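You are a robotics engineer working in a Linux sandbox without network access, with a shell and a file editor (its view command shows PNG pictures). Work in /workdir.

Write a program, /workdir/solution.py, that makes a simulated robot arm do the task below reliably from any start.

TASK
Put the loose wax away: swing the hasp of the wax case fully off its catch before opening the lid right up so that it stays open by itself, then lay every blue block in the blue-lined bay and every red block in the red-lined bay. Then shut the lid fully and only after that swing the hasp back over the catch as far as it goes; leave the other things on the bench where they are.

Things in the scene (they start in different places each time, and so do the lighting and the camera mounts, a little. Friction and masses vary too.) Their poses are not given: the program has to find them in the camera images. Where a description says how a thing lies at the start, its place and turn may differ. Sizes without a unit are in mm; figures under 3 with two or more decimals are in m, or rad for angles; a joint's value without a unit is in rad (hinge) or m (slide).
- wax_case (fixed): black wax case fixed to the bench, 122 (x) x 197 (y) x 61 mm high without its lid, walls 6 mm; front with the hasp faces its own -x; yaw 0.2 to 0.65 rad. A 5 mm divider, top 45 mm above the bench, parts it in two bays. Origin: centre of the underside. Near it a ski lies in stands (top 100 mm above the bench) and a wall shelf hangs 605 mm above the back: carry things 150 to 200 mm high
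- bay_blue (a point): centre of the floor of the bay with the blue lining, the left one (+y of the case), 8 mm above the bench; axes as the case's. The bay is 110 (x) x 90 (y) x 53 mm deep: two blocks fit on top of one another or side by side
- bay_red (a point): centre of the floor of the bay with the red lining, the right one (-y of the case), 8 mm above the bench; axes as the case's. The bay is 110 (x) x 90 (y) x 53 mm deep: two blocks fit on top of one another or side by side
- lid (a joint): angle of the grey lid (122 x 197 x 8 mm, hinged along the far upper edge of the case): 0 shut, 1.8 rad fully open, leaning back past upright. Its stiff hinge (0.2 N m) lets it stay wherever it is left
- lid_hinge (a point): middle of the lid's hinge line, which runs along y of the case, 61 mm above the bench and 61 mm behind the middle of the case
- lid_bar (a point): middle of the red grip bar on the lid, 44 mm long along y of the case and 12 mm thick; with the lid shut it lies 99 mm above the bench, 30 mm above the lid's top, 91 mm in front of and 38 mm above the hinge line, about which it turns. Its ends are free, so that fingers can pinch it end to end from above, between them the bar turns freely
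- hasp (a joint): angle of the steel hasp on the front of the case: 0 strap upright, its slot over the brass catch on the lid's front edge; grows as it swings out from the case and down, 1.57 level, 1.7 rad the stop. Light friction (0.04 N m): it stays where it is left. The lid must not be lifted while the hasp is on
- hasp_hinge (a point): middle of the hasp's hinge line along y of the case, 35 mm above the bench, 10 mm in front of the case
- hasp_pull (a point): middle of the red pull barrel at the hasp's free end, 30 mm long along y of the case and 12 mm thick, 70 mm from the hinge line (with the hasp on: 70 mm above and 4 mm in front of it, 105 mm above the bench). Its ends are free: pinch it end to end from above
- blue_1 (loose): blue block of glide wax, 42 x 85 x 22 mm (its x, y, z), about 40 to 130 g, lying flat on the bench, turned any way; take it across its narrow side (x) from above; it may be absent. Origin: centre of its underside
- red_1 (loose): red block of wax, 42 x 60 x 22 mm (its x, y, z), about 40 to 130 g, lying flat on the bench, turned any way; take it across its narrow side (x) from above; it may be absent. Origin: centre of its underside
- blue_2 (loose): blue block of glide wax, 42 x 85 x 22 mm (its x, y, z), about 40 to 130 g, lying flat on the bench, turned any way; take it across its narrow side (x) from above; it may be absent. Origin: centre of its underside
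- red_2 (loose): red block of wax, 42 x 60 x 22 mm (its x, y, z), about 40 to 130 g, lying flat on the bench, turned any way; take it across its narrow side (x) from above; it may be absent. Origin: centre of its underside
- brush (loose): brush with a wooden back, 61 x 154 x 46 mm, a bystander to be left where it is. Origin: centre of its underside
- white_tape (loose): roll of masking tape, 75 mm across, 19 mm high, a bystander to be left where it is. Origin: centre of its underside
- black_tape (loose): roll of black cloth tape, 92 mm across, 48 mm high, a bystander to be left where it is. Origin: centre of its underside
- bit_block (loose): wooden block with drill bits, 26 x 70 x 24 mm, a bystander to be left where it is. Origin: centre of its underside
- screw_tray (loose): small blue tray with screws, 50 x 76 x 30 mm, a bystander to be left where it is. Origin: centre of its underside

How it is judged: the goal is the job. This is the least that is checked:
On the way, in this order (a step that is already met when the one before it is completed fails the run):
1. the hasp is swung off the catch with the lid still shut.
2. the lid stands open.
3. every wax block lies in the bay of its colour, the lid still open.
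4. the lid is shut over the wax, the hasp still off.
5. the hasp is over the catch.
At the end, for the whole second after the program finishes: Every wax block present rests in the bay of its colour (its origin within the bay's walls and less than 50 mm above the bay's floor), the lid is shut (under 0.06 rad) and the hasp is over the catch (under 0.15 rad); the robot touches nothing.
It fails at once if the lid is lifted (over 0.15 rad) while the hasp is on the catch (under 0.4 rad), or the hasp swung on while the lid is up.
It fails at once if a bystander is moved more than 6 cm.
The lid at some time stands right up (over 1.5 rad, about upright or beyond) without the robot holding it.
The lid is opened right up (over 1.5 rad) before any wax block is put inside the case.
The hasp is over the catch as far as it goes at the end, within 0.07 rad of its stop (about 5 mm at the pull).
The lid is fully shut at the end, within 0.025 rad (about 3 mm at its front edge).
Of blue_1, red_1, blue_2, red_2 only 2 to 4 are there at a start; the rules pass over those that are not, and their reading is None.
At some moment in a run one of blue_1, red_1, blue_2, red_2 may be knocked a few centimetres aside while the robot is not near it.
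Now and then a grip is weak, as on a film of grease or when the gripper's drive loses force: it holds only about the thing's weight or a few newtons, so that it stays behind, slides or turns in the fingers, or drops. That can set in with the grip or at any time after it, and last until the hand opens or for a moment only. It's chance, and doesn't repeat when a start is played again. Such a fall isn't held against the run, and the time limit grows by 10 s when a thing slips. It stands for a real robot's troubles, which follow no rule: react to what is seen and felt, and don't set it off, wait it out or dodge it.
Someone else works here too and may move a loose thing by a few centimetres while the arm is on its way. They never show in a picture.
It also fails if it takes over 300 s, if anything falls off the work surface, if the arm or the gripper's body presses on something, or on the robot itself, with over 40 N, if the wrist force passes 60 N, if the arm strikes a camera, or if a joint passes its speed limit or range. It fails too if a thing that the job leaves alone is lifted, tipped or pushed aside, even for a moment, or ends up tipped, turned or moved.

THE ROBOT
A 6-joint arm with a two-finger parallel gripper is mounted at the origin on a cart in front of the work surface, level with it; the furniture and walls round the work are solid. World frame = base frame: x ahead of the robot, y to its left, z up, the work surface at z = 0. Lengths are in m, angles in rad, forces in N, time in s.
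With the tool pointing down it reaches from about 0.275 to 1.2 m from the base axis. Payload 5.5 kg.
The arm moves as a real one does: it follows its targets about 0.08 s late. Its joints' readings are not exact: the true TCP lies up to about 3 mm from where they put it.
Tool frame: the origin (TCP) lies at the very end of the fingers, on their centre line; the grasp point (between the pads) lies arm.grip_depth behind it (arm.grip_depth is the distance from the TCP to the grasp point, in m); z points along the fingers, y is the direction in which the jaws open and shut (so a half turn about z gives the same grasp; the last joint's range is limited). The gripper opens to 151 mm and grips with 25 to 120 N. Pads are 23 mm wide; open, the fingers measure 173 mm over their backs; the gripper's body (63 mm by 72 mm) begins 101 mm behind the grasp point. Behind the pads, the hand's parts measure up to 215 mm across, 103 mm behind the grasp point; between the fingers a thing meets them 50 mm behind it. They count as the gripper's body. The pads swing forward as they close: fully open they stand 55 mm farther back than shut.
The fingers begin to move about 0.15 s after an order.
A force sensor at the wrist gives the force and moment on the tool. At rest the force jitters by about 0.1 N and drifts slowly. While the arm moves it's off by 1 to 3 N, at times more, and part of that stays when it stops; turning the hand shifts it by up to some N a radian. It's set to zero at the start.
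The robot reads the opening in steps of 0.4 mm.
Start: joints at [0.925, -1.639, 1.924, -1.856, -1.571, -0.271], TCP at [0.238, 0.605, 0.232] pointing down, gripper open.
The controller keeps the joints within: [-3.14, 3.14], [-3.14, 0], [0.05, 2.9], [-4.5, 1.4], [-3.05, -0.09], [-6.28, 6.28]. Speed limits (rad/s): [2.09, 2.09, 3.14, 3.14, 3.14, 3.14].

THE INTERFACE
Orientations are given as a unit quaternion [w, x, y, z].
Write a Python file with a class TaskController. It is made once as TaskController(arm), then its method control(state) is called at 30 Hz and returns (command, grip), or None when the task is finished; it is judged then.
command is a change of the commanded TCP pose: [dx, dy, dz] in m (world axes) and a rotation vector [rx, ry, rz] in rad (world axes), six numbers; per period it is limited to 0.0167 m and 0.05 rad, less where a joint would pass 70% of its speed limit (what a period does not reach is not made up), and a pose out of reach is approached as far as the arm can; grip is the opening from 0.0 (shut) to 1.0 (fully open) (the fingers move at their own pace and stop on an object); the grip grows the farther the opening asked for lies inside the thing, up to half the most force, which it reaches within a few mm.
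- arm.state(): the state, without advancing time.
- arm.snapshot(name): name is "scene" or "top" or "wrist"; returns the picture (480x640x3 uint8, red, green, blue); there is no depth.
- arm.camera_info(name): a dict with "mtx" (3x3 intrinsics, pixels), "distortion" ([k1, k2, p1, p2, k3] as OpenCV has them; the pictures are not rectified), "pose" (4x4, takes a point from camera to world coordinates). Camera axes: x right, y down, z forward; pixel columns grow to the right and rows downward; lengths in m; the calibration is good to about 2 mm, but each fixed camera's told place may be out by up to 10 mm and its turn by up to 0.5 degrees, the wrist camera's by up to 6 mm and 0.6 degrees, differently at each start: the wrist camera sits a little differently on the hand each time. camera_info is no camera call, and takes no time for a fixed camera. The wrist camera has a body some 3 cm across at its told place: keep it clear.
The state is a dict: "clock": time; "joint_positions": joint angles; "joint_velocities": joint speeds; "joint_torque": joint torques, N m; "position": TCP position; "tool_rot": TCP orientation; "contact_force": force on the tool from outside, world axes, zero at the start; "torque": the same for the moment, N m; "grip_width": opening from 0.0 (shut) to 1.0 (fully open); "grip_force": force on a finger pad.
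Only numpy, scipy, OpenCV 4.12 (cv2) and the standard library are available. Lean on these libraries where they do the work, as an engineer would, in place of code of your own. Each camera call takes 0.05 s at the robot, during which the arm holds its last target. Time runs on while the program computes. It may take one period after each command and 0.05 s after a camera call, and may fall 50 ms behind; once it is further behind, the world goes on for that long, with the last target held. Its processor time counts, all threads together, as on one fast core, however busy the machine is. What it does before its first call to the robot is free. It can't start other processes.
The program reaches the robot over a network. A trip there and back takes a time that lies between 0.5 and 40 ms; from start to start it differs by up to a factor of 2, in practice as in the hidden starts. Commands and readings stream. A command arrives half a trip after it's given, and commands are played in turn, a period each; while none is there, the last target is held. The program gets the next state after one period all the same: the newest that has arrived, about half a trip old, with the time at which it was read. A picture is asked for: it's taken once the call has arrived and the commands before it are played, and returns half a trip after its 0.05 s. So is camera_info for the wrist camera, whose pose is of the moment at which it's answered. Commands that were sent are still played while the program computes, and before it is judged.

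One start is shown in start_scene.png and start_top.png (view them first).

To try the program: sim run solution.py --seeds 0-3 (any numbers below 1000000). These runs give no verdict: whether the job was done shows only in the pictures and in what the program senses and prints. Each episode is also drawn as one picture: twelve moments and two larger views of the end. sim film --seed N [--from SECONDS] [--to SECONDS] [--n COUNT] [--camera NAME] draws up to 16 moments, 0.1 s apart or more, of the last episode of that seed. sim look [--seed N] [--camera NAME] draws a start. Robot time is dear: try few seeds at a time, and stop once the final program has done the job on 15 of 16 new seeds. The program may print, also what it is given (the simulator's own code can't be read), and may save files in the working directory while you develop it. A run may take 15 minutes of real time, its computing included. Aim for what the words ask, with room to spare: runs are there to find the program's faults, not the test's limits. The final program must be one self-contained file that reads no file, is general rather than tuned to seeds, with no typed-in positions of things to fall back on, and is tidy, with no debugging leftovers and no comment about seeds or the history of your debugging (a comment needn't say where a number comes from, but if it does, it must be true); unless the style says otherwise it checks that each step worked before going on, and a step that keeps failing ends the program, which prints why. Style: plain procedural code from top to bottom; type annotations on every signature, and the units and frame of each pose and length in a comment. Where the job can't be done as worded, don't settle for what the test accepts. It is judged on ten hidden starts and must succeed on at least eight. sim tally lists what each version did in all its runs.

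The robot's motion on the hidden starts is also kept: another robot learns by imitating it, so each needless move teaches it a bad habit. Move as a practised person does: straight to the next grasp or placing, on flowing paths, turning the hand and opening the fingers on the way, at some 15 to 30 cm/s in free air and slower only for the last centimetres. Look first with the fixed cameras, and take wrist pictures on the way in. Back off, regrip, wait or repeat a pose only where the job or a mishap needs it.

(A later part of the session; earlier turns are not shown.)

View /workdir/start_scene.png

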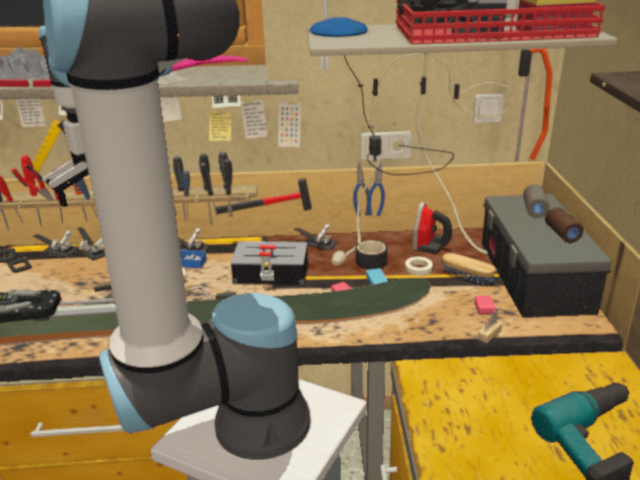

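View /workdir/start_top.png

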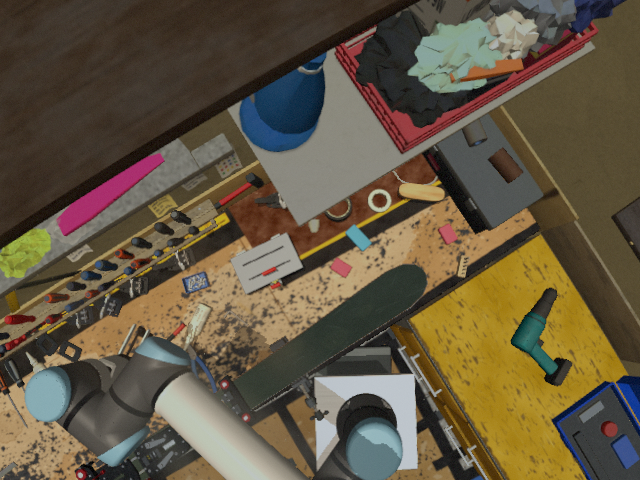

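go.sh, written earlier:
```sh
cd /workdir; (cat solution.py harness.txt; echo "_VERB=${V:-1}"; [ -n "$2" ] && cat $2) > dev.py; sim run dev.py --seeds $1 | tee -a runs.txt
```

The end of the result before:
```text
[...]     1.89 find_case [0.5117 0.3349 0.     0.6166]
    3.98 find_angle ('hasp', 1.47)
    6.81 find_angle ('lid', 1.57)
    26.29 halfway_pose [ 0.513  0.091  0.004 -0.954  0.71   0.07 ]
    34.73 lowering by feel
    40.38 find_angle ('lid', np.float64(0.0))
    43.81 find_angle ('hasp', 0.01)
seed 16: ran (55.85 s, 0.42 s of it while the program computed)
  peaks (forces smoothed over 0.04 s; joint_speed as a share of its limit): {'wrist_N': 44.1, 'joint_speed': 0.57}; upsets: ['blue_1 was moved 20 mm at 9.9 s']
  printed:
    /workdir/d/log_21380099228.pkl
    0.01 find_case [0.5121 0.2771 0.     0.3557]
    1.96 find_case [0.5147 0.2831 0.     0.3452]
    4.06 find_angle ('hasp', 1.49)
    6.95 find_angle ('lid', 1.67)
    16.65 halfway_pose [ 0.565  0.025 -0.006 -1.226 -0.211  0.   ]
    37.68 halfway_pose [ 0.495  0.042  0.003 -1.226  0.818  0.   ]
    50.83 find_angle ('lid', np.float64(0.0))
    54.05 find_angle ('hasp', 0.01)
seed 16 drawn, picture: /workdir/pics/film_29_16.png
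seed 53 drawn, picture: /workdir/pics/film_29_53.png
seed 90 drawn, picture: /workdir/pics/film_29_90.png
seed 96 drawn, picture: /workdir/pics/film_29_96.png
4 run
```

```bash
cd /workdir && wc -l solution.py && sed -n 1,420p solution.py
```

```bash
cd /workdir && sed -n 421,760p solution.py
```

```bash
cd /workdir && sed -n 761,1100p solution.py; cat go.sh; cat harness.txt; sim tally
```

```text
1035 solution.py
"""Put the wax away: hasp off, lid up, blocks into their bays, lid down, hasp on.

Units are m, rad, s and N throughout. The frames:
  world  the robot's base: x ahead, y left, z up, the bench at z = 0
  case   centre of the case's underside: x to its back, y to the blue bay, z up
  tool   the TCP: x to the wrist camera's side, y along the jaws, z along the fingers
A "place" is [x, y, z, yaw] of an upright thing's own frame in the world (m, rad).
A "pose" is [x, y, z, yaw, lean, roll] of the TCP in the world (m, rad): the fingers point
down, the tool's x has the heading yaw, lean tips the wrist back from that heading and
roll tips it to the right.

The spindle of the ski vice stands in the shoulder's way when the base turns right of
BASE_LIMIT. Blocks beyond that are therefore taken with the hand leaning out to them.

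Whatever takes robot time is a generator that yields one command per control period.
"""
from dataclasses import dataclass
from itertools import product
from typing import Any, Callable, Generator, Optional, Sequence

import cv2
import numpy as np
from scipy.ndimage import map_coordinates
from scipy.optimize import least_squares, linear_sum_assignment
from scipy.spatial.distance import cdist
from scipy.spatial.transform import Rotation

Array = np.ndarray
Box = tuple[Array, Sequence[float]]   # a place and a size (m)
Command = tuple[Array, float]
Steps = Generator[Command, None, Any]

# The arm and the limits of its cell
BASE_LIMIT = -0.315       # rad, first joint; the shoulder meets the vice at about -0.34
WRIST_BEHIND = 0.399      # m, from the TCP back along tool z to the wrist's centre
WRIST_OFFSET = 0.174      # m, from the arm's plane leftward to the wrist's centre
LEFTWARD = np.array([-np.sin(BASE_LIMIT), np.cos(BASE_LIMIT), 0])   # world, that plane's normal at the limit
WALLWARD = np.array([0.871, 0.491, 0])                              # world, square to the rear wall
WALL_LIMIT = 0.735        # m along that, for the wrist's centre; the wrist meets the wall at 0.78
RACK_LIMIT = 0.703        # m along that, for the TCP behind the lid; a finger meets the tool rack at 0.735

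# The hand
PERIOD = 1 / 30           # s
SNAPSHOT_TIME = 0.05      # s
FULL_OPENING = 0.151      # m
LINK = 0.080              # m, radius on which the pads swing
PAD_CENTRE = 0.008        # m, from the fingertips back to the middle of a gripped block
SQUEEZE = 0.006           # m, how far inside a block the opening is asked for
PINCH = 0.003             # m, the same for a handle, which has to turn between the pads
# Outline of the open +y fingertip as the wrist camera sees it (m, tool frame).
FINGERTIP = np.array([[-0.012, 0.0757, -0.058], [0.0097, 0.0757, -0.058], [0.0102, 0.0855, -0.058]])

# Motion
FAST = 0.28               # m/s in free air
EASY = 0.15               # m/s down to a block or into the case
CAREFUL = 0.07            # m/s for the last centimetres
FEELING = 0.03            # m/s where a contact may come at any moment
SLOW = 0.011              # m/s up to a stop
SWING_RATE = 1.45         # rad/s, of the hasp and the lid
CORNER = 0.05             # m, how far from a path's corner its rounding begins
ACCELERATION = 0.9        # m/s^2
TURN_LEVER = 0.21         # m of path that one rad of turning counts for
BUMP = 12.0               # N against the motion that mean contact
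STOP = 15.0               # N against the motion that mean a flap is at its stop
JAM = 27.0                # N, the most that a flap is forced with
# The wrist tops out 0.455 m above the TCP, so this passes over the ski and under the shelf.
TRAVEL_Z = 0.132          # m, world z of the TCP
STAND_OFF = 0.078         # m, along the fingers from a grasp back to where the wrist picture is taken
OVER_RIM_Z = 0.085        # m, world z of the TCP with a block just above the case's walls
OVER_LID_Z = 0.200        # m, world z of the TCP when it crosses the open lid
OVER_LID_LEAN = 0.22      # rad, keeps the wrist in front of the shelves at that height
TRIES = 4                 # per step

# The case and the wax
CASE_SIZE = (0.122, 0.197, 0.061)                                    # m, case frame
LID_GATE = (-0.005, -0.15)                                           # m, case x and y: pass in front of it
CASE_YAWS = (0.2, 0.65)                                              # rad, world
BAYS = {"blue": (0.0, 0.0475, 0.008), "red": (0.0, -0.0475, 0.008)}  # m, case frame
BAY_SIZE = (0.110, 0.090)                                            # m, case x and y
# Parts of the case as boxes: centre of the underside and size (m, case frame).
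OPEN_LID = ((0.078, 0, 0), (0.034, 0.197, 0.2))
CASE_WALLS = [((-0.058, 0, 0), (0.006, 0.197, 0.061)), ((0.058, 0, 0), (0.006, 0.197, 0.061)),
              ((0, -0.0955, 0), (0.122, 0.006, 0.061)), ((0, 0.0955, 0), (0.122, 0.006, 0.061)),
              ((0, 0, 0), (0.122, 0.005, 0.045))]
# A block's own frame here: centre of its underside, x along its long side.
BLOCK_SIZES = {"blue": (0.085, 0.042, 0.022), "red": (0.060, 0.042, 0.022)}  # m
BRUSH_SIZE = (0.154, 0.061, 0.046)        # m
TAPE_SIZE = (0.075, 0.075, 0.019)         # m
BIT_BLOCK_SIZE = (0.070, 0.026, 0.070)    # m, with its drill bits
BLOCK_RADIUS = 0.0045     # m, of a block's edges
BLOCK_GAP = 0.009         # m, between each open pad and a block
ROOM = 0.005              # m, wanted between the hand and a block's neighbours
CLEAR_MATCH = 0.8         # share of a block's outline that fits when it is in plain view
FAINT_MATCH = 0.35        # the least share that still counts as a block
SLIPPED = 0.96            # share of a gripped block's pixels that stay put, below which it has slid
BADLY_SLIPPED = 0.8       # and below which it may no longer fit its bay
TIP_Z = 0.004             # m, lowest corner of the fingers above a gripped block's underside
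MOST_LEAN = 0.92          # rad, of the hand at a block
MOST_ROLL = 0.14          # rad, of the jaws out of level
SKEWS = (0.0, 0.09, 0.18)   # rad, of the jaws out of square with a block that still fits its bay
WIDE_SKEWS = (0.33, 0.48)   # rad, for getting a block out of a tight spot
BAY_LEAN = 0.64           # share of its lean that the hand keeps between the case's walls
MOST_TIP = 0.25           # rad, by which a block may be out of level when its end is set down
BULKY_HEIGHT = 0.12       # m, world z assumed for the ski and other big dark things
REACH = (0.3, 0.8)        # m from the base axis, and ...
BEARING = 0.9             # rad either side of world x: the sector searched for things
HANDLE_RADIUS = 0.006     # m
HANDLE_GAP = 0.008        # m, between each open pad and a handle's end
HANDLE_IN_HAND = np.array([0.003, 0, -0.015])   # m, tool frame: middle of a pinched handle


@dataclass(frozen=True)
class Flap:
    """The hasp or the lid: it turns about a line along case y and has a red handle."""
    name: str
    hinge: tuple[float, float, float]   # m, case frame
    lever: tuple[float, float, float]   # m, case frame, hinge to handle when shut
    sense: float                        # +1 if it opens about case +y
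    length: float                       # m, of the handle
    stop: float                         # rad, end of its range
    opened: float                       # rad, the angle it is opened to
    enough: float                       # rad, the least that counts as open
    shut: float                         # rad, the most that the picture may show at the felt stop
    lean: float                         # rad, of the hand at the opened angle


HASP = Flap("hasp", (-0.071, 0.0, 0.035), (-0.004, 0.0, 0.070), -1.0, 0.030, 1.7, 1.52, 1.3, 0.06, 0.0)
LID = Flap("lid", (0.061, 0.0, 0.061), (-0.091, 0.0, 0.038), 1.0, 0.044, 1.8, 1.70, 1.54, 0.1, 0.07)


@dataclass(eq=False)
class Block:
    colour: str
    place: Array             # m and rad, world
    size: Sequence[float]    # m, length, width and height as it lies
    match: float             # share of its outline that the picture bore out
    handled: bool = False    # once the hand has been at it, it may have tumbled


@dataclass
class Grasp:
    pose: Array              # m and rad, world
    width: float             # m, of the block between the pads
    opening: float           # m, of the fingers on the way in
    direct: bool             # whether the block fits its bay so held; else it is regripped halfway
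    roomy: bool              # whether the hand is clear of the block's neighbours


@dataclass
class View:
    """A picture with the camera that took it."""
    hsv: Array
    mtx: Array
    distortion: Array
    frame: Array             # 4x4, camera to world, m


@dataclass
class Bench:
    case: Array              # its place; m and rad, world
    blocks: list[Block]      # the wax that is still loose
    top: View                # taken before the arm came over the bench
    room: Array              # m, for each pixel of top: distance to the nearest bulky thing
    bystanders: list[Box]


@dataclass
class Robot:
    arm: Any
    state: dict
    cameras: dict            # camera_info by name
    pose: Array              # commanded so far; m and rad, world
    mount: Array             # 4x4, wrist camera to tool, m
    unloaded: Array          # N, world: the force reading when the hand was last free
    opening: float = FULL_OPENING   # m, commanded
    speed: float = 0.0       # m/s, commanded along the path


class Failure(Exception):
    """A step that cannot be made to work."""


# ---------------------------------------------------------------- geometry

def to_world(place: Array, points: Any) -> Array:
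    """Points (m) from the frame of a place to the world."""
    c, s = np.cos(place[3]), np.sin(place[3])
    return np.asarray(points) @ np.array([[c, s, 0], [-s, c, 0], [0, 0, 1]]) + place[:3]


def to_local(place: Array, points: Array) -> Array:
    """Points (m) from the world to the frame of a place."""
    return to_world(np.array([0, 0, 0, -place[3]]), points - place[:3])


def at_height(pose: Array, z: float) -> Array:
    """The same pose at world height z (m)."""
    return np.r_[pose[:2], z, pose[3:]]


def tool_rotation(pose: Array) -> Rotation:
    """Tool to world, of one pose or of a row of them (m and rad, world)."""
    return Rotation.from_euler("ZYX", pose[..., 3:] * (1, -1, 1) + (0, 0, np.pi))


def moved(pose: Array, offset: Any) -> Array:
    """A pose (m and rad, world) shifted by an offset (m, tool frame)."""
    return np.r_[pose[:3] + tool_rotation(pose).apply(offset), pose[3:]]


def drawn_back(pose: Array, z: float) -> Array:
    """A pose (m and rad, world) drawn back along the fingers to world height z (m)."""
    return moved(pose, (0, 0, (pose[2] - z) / np.cos(pose[4:]).prod()))


def wrist_centre(poses: Array) -> Array:
    """Where the last two joint axes meet (m, world) in each pose (m and rad, world)."""
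    return poses[:, :3] - tool_rotation(poses).apply((0, 0, WRIST_BEHIND))


def pad_retreat(width: float) -> float:
    """How far (m) the fingertips stand behind the TCP when open to a width (m)."""
    return LINK - np.sqrt(LINK ** 2 - width ** 2 / 4)


def tool_frame(state: dict) -> Array:
    """4x4, tool to world (m), as the joints tell it."""
    frame = np.eye(4)
    frame[:3, :3] = Rotation.from_quat(state["tool_rot"], scalar_first=True).as_matrix()
    frame[:3, 3] = state["position"]
    return frame


def box_corners(place: Array, size: Sequence[float]) -> Array:
    """Corners (m, world) of a box that stands on a place."""
    return to_world(place, np.array(list(product((-0.5, 0.5), (-0.5, 0.5), (0, 1)))) * size)


def block_surface(place: Array, size: Sequence[float]) -> Array:
    """Points (m, world) on the rounded corners of a block that lies on a place."""
    corners = np.array(list(product((-1, 1), repeat=3)))[:, None]
    outward = np.array(list(product((0, 1), repeat=3)))[1:]
    corner = np.divide(size, 2) + BLOCK_RADIUS * (outward / np.linalg.norm(outward, axis=1, keepdims=True) - 1)
    return to_world(place, (corners * corner).reshape(-1, 3) + (0, 0, size[2] / 2))


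def handle_centre(flap: Flap, angle: float) -> Array:
    """Middle of the handle (m, case frame) at a joint angle (rad)."""
    c, s = np.cos(angle), np.sin(flap.sense * angle)
    return flap.hinge + np.array([[c, 0, s], [0, 1, 0], [-s, 0, c]]) @ flap.lever


def handle_rims(case: Array, flap: Flap, angle: float) -> Array:
    """Points (m, world) round both ends of the handle."""
    turn = np.linspace(0, 4 * np.pi, 32, endpoint=False)
    rims = np.c_[HANDLE_RADIUS * np.cos(turn), np.repeat([-0.5, 0.5], 16) * flap.length,
                 HANDLE_RADIUS * np.sin(turn)]
    return to_world(case, handle_centre(flap, angle) + rims)


def pinch_pose(case: Array, flap: Flap, angle: float) -> Array:
    """The pose (m and rad, world) in which the pads hold the handle at a joint angle."""
    centre = to_world(case, handle_centre(flap, angle))
    return moved(np.r_[centre, case[3], flap.lean * angle / flap.opened, 0], -HANDLE_IN_HAND)


# ---------------------------------------------------------------- seeing

def look(robot: Robot, camera: str) -> View:
    """Take a picture; the wrist camera's frame is that of the moment of exposure."""
    before = robot.state
    picture = robot.arm.snapshot(camera)
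    after = robot.arm.state()
    info = robot.cameras[camera]
    frame = info["pose"]
    if camera == "wrist":
        share = 1 - SNAPSHOT_TIME / max(after["clock"] - before["clock"], SNAPSHOT_TIME)
        frame = ((1 - share) * tool_frame(before) + share * tool_frame(after)) @ robot.mount
    return View(cv2.cvtColor(picture, cv2.COLOR_RGB2HSV), info["mtx"], info["distortion"], frame)


def project(view: View, points: Array) -> Array:
    """Pixels of points (m, world)."""
    seen = (points - view.frame[:3, 3]) @ view.frame[:3, :3]
    flat = seen[:, :2] / seen[:, 2:]
    radial = np.polyval(np.r_[view.distortion[[4, 1, 0]], 1], (flat ** 2).sum(1, keepdims=True))
    return flat * radial @ view.mtx[:2, :2].T + view.mtx[:2, 2]


def on_plane(view: View, pixels: Array, z: float) -> Array:
    """Points (m, world) at height z that show at the pixels."""
    flat = cv2.undistortPoints(pixels.reshape(-1, 1, 2).astype(float), view.mtx, view.distortion)
    rays = np.c_[flat[:, 0], np.ones(len(flat))] @ view.frame[:3, :3].T
    return view.frame[:3, 3] + rays * (z - view.frame[2, 3]) / rays[:, 2:]


def colour_mask(view: View, colour: str) -> Array:
    """Pixels of blue wax, red wax or a red handle."""
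    ranges = {"blue": [((84, 55, 50), (103, 190, 255))],
              "red": [((166, 75, 60), (180, 195, 255)), ((0, 75, 90), (3, 185, 255))],
              "handle": [((172, 135, 60), (180, 255, 255)), ((0, 135, 90), (5, 255, 255))]}
    mask = np.bitwise_or.reduce([cv2.inRange(view.hsv, *bounds) for bounds in ranges[colour]])
    return cv2.medianBlur(mask, 3)


def blobs(view: View, mask: Array, z: float, areas: tuple[float, float]) -> list[Array]:
    """Outlines (pixels) of the patches in reach whose area (m^2) at height z (m) is in range."""
    found = []
    for contour in cv2.findContours(mask, cv2.RETR_EXTERNAL, cv2.CHAIN_APPROX_NONE)[0]:
        if len(contour) >= 12:
            points = on_plane(view, contour, z)[:, :2].astype(np.float32)
            x, y = points.mean(0)
            if (areas[0] < cv2.contourArea(points) < areas[1]
                    and REACH[0] < np.hypot(x, y) < REACH[1] and abs(np.arctan2(y, x)) < BEARING):
                found.append(contour[:, 0])
    return found


def handles(view: View) -> list[Array]:
    """Outlines (pixels) of what may be handles, made whole where a strap hides part of one."""
    mask = colour_mask(view, "handle")
    areas = (0.6e-4, 16e-4)                                            # m^2
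    for edge in blobs(view, mask, 0.1, areas):
        cv2.fillConvexPoly(mask, cv2.convexHull(edge), 255)
    return blobs(view, mask, 0.1, areas)


def silhouette(view: View, corners: Array) -> Array:
    """Polygon (pixels) round a convex body given by its corners (m, world)."""
    return cv2.convexHull(project(view, corners).astype(np.float32))[:, 0].astype(float)


def outside(polygon: Array, pixels: Array) -> Array:
    """How far the far side of each pixel lies outside a convex polygon (pixels, signed)."""
    sides = np.roll(polygon, -1, 0) - polygon
    normals = sides[:, ::-1] * (1, -1) / np.linalg.norm(sides, axis=1, keepdims=True)
    return (pixels @ normals.T - (polygon * normals).sum(1)).max(1) + 0.5


def solve(misfit: Callable[[Array], Array], guess: Array) -> Array:
    """Robust fit of lengths (m) and a last angle (rad) to misfits in pixels."""
    unit = np.r_[np.full(len(guess) - 1, 0.003), 0.1]
    fit = least_squares(lambda x: misfit(guess + (x - 1) * unit), np.ones(len(guess)), loss="cauchy",
                        diff_step=0.01, xtol=0.005, ftol=0.001, max_nfev=15)
    return guess + (fit.x - 1) * unit


def calibrate_wrist(robot: Robot) -> None:
    """Shift the wrist camera's mount until the open black fingertips show where they are."""
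    view = look(robot, "wrist")
    view.frame = robot.mount
    brightness = cv2.GaussianBlur(np.log(view.hsv[..., 2] + np.float32(60)), (0, 0), 1.0)
    edge = np.vstack([np.linspace(a, b, 8)[1:-1] for a, b in zip(FINGERTIP, FINGERTIP[1:])])
    out = np.cross(np.repeat(np.diff(FINGERTIP, axis=0), 6, 0), (0, 0, 1))
    out *= 0.0008 / np.linalg.norm(out, axis=1, keepdims=True)
    probes = np.stack([edge + out, edge - out])                        # m, tool frame
    probes = np.hstack([probes, probes * (1, -1, 1)])
    shift = np.zeros(3)                                                # m, tool frame
    for step, count in ((0.0018, 4), (0.0005, 2)):
        shifts = shift + step * np.array(list(product(range(-count, count + 1), repeat=3)))
        pixels = project(view, (probes - shifts[:, None, None]).reshape(-1, 3))
        seen = map_coordinates(brightness, pixels.T[::-1], order=1).reshape(len(shifts), 2, -1)
        shift = shifts[np.argmax((seen[:, 0] - seen[:, 1]).sum(1))]
    robot.mount[:3, 3] += shift


def find_case(view: View) -> Array:
    """Place (m and rad, world) of the shut case, from its two red handles."""
    fits = []
    for bar, pull in product(handles(view), repeat=2):
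        bar_at = on_plane(view, bar, handle_centre(LID, 0)[2]).mean(0)
        apart = bar_at - on_plane(view, pull, handle_centre(HASP, 0)[2]).mean(0)
        yaw = np.arctan2(apart[1], apart[0])
        if abs(np.linalg.norm(apart) - 0.045) > 0.01 or abs(yaw - np.clip(yaw, *CASE_YAWS)) > 0.2:
            continue

        def misfit(x: Array) -> Array:
            return np.concatenate([outside(silhouette(view, handle_rims(np.insert(x, 2, 0), flap, 0)), edge)
                                   for flap, edge in ((LID, bar), (HASP, pull))])

        best = solve(misfit, np.r_[to_world(np.r_[bar_at, yaw], -handle_centre(LID, 0))[:2], yaw])
        fits.append((np.abs(misfit(best)).mean(), np.insert(best, 2, 0)))
    if not fits:
        raise Failure("the case's two red handles are not to be seen")
    return min(fits, key=lambda fit: fit[0])[1]


def find_angle(view: View, case: Array, flap: Flap) -> Optional[float]:
    """The joint angle (rad) at which the wrist picture shows the handle, if it does."""
    edges = handles(view)
    fits = []
    for angle in np.linspace(0, flap.stop, 125):
        polygon = silhouette(view, handle_rims(case, flap, angle))
        fits += [(np.abs(outside(polygon, edge)).mean(), angle) for edge in edges]
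    misfit, angle = min(fits, default=(np.inf, None))
    return angle if misfit < 2.5 else None


def fit_block(view: View, patch: Array, edge: Array, colour: str, size: Sequence[float],
              raised: bool) -> Block:
    """Fit a block to a patch's pixels and outline, on the bench or, if raised, at any height."""
    points = on_plane(view, patch, 0.7 * size[2])
    cell, guesses = 0.003, []                                          # m
    for yaw in np.arange(12) * np.pi / 12:
        middle = np.r_[points.mean(0)[:2], 0, yaw]
        cells = np.clip(np.round(to_local(middle, points)[:, :2] / cell).astype(int) + 40, 0, 80)
        grid = np.bincount(cells @ (81, 1), minlength=81 * 81).reshape(81, 81).astype(np.float32)
        covered = cv2.blur(cv2.blur(grid, (int(size[1] / cell) | 1, int(size[0] / cell) | 1)), (3, 3))
        _, most, _, (column, row) = cv2.minMaxLoc(covered)
        guesses.append((most, *to_world(middle, [(row - 40) * cell, (column - 40) * cell, 0]), yaw))
    place = np.array(max(guesses)[1:])
    free = np.eye(4)[[0, 1, 2, 3] if raised else [0, 1, 3]]
    place = solve(lambda x: outside(silhouette(view, block_surface(x @ free, size)), edge), free @ place) @ free
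    polygon = silhouette(view, block_surface(place, size))
    perimeter = np.abs(np.roll(polygon, -1, 0) - polygon).max(1).sum()
    match = np.sum(np.abs(outside(polygon, edge)) < 1.5) / perimeter
    return Block(colour, place, size, match if place[2] > -0.01 else 0.0)


def find_blocks(view: View, case: Array, colour: str, tumbled: bool = False) -> list[Block]:
```

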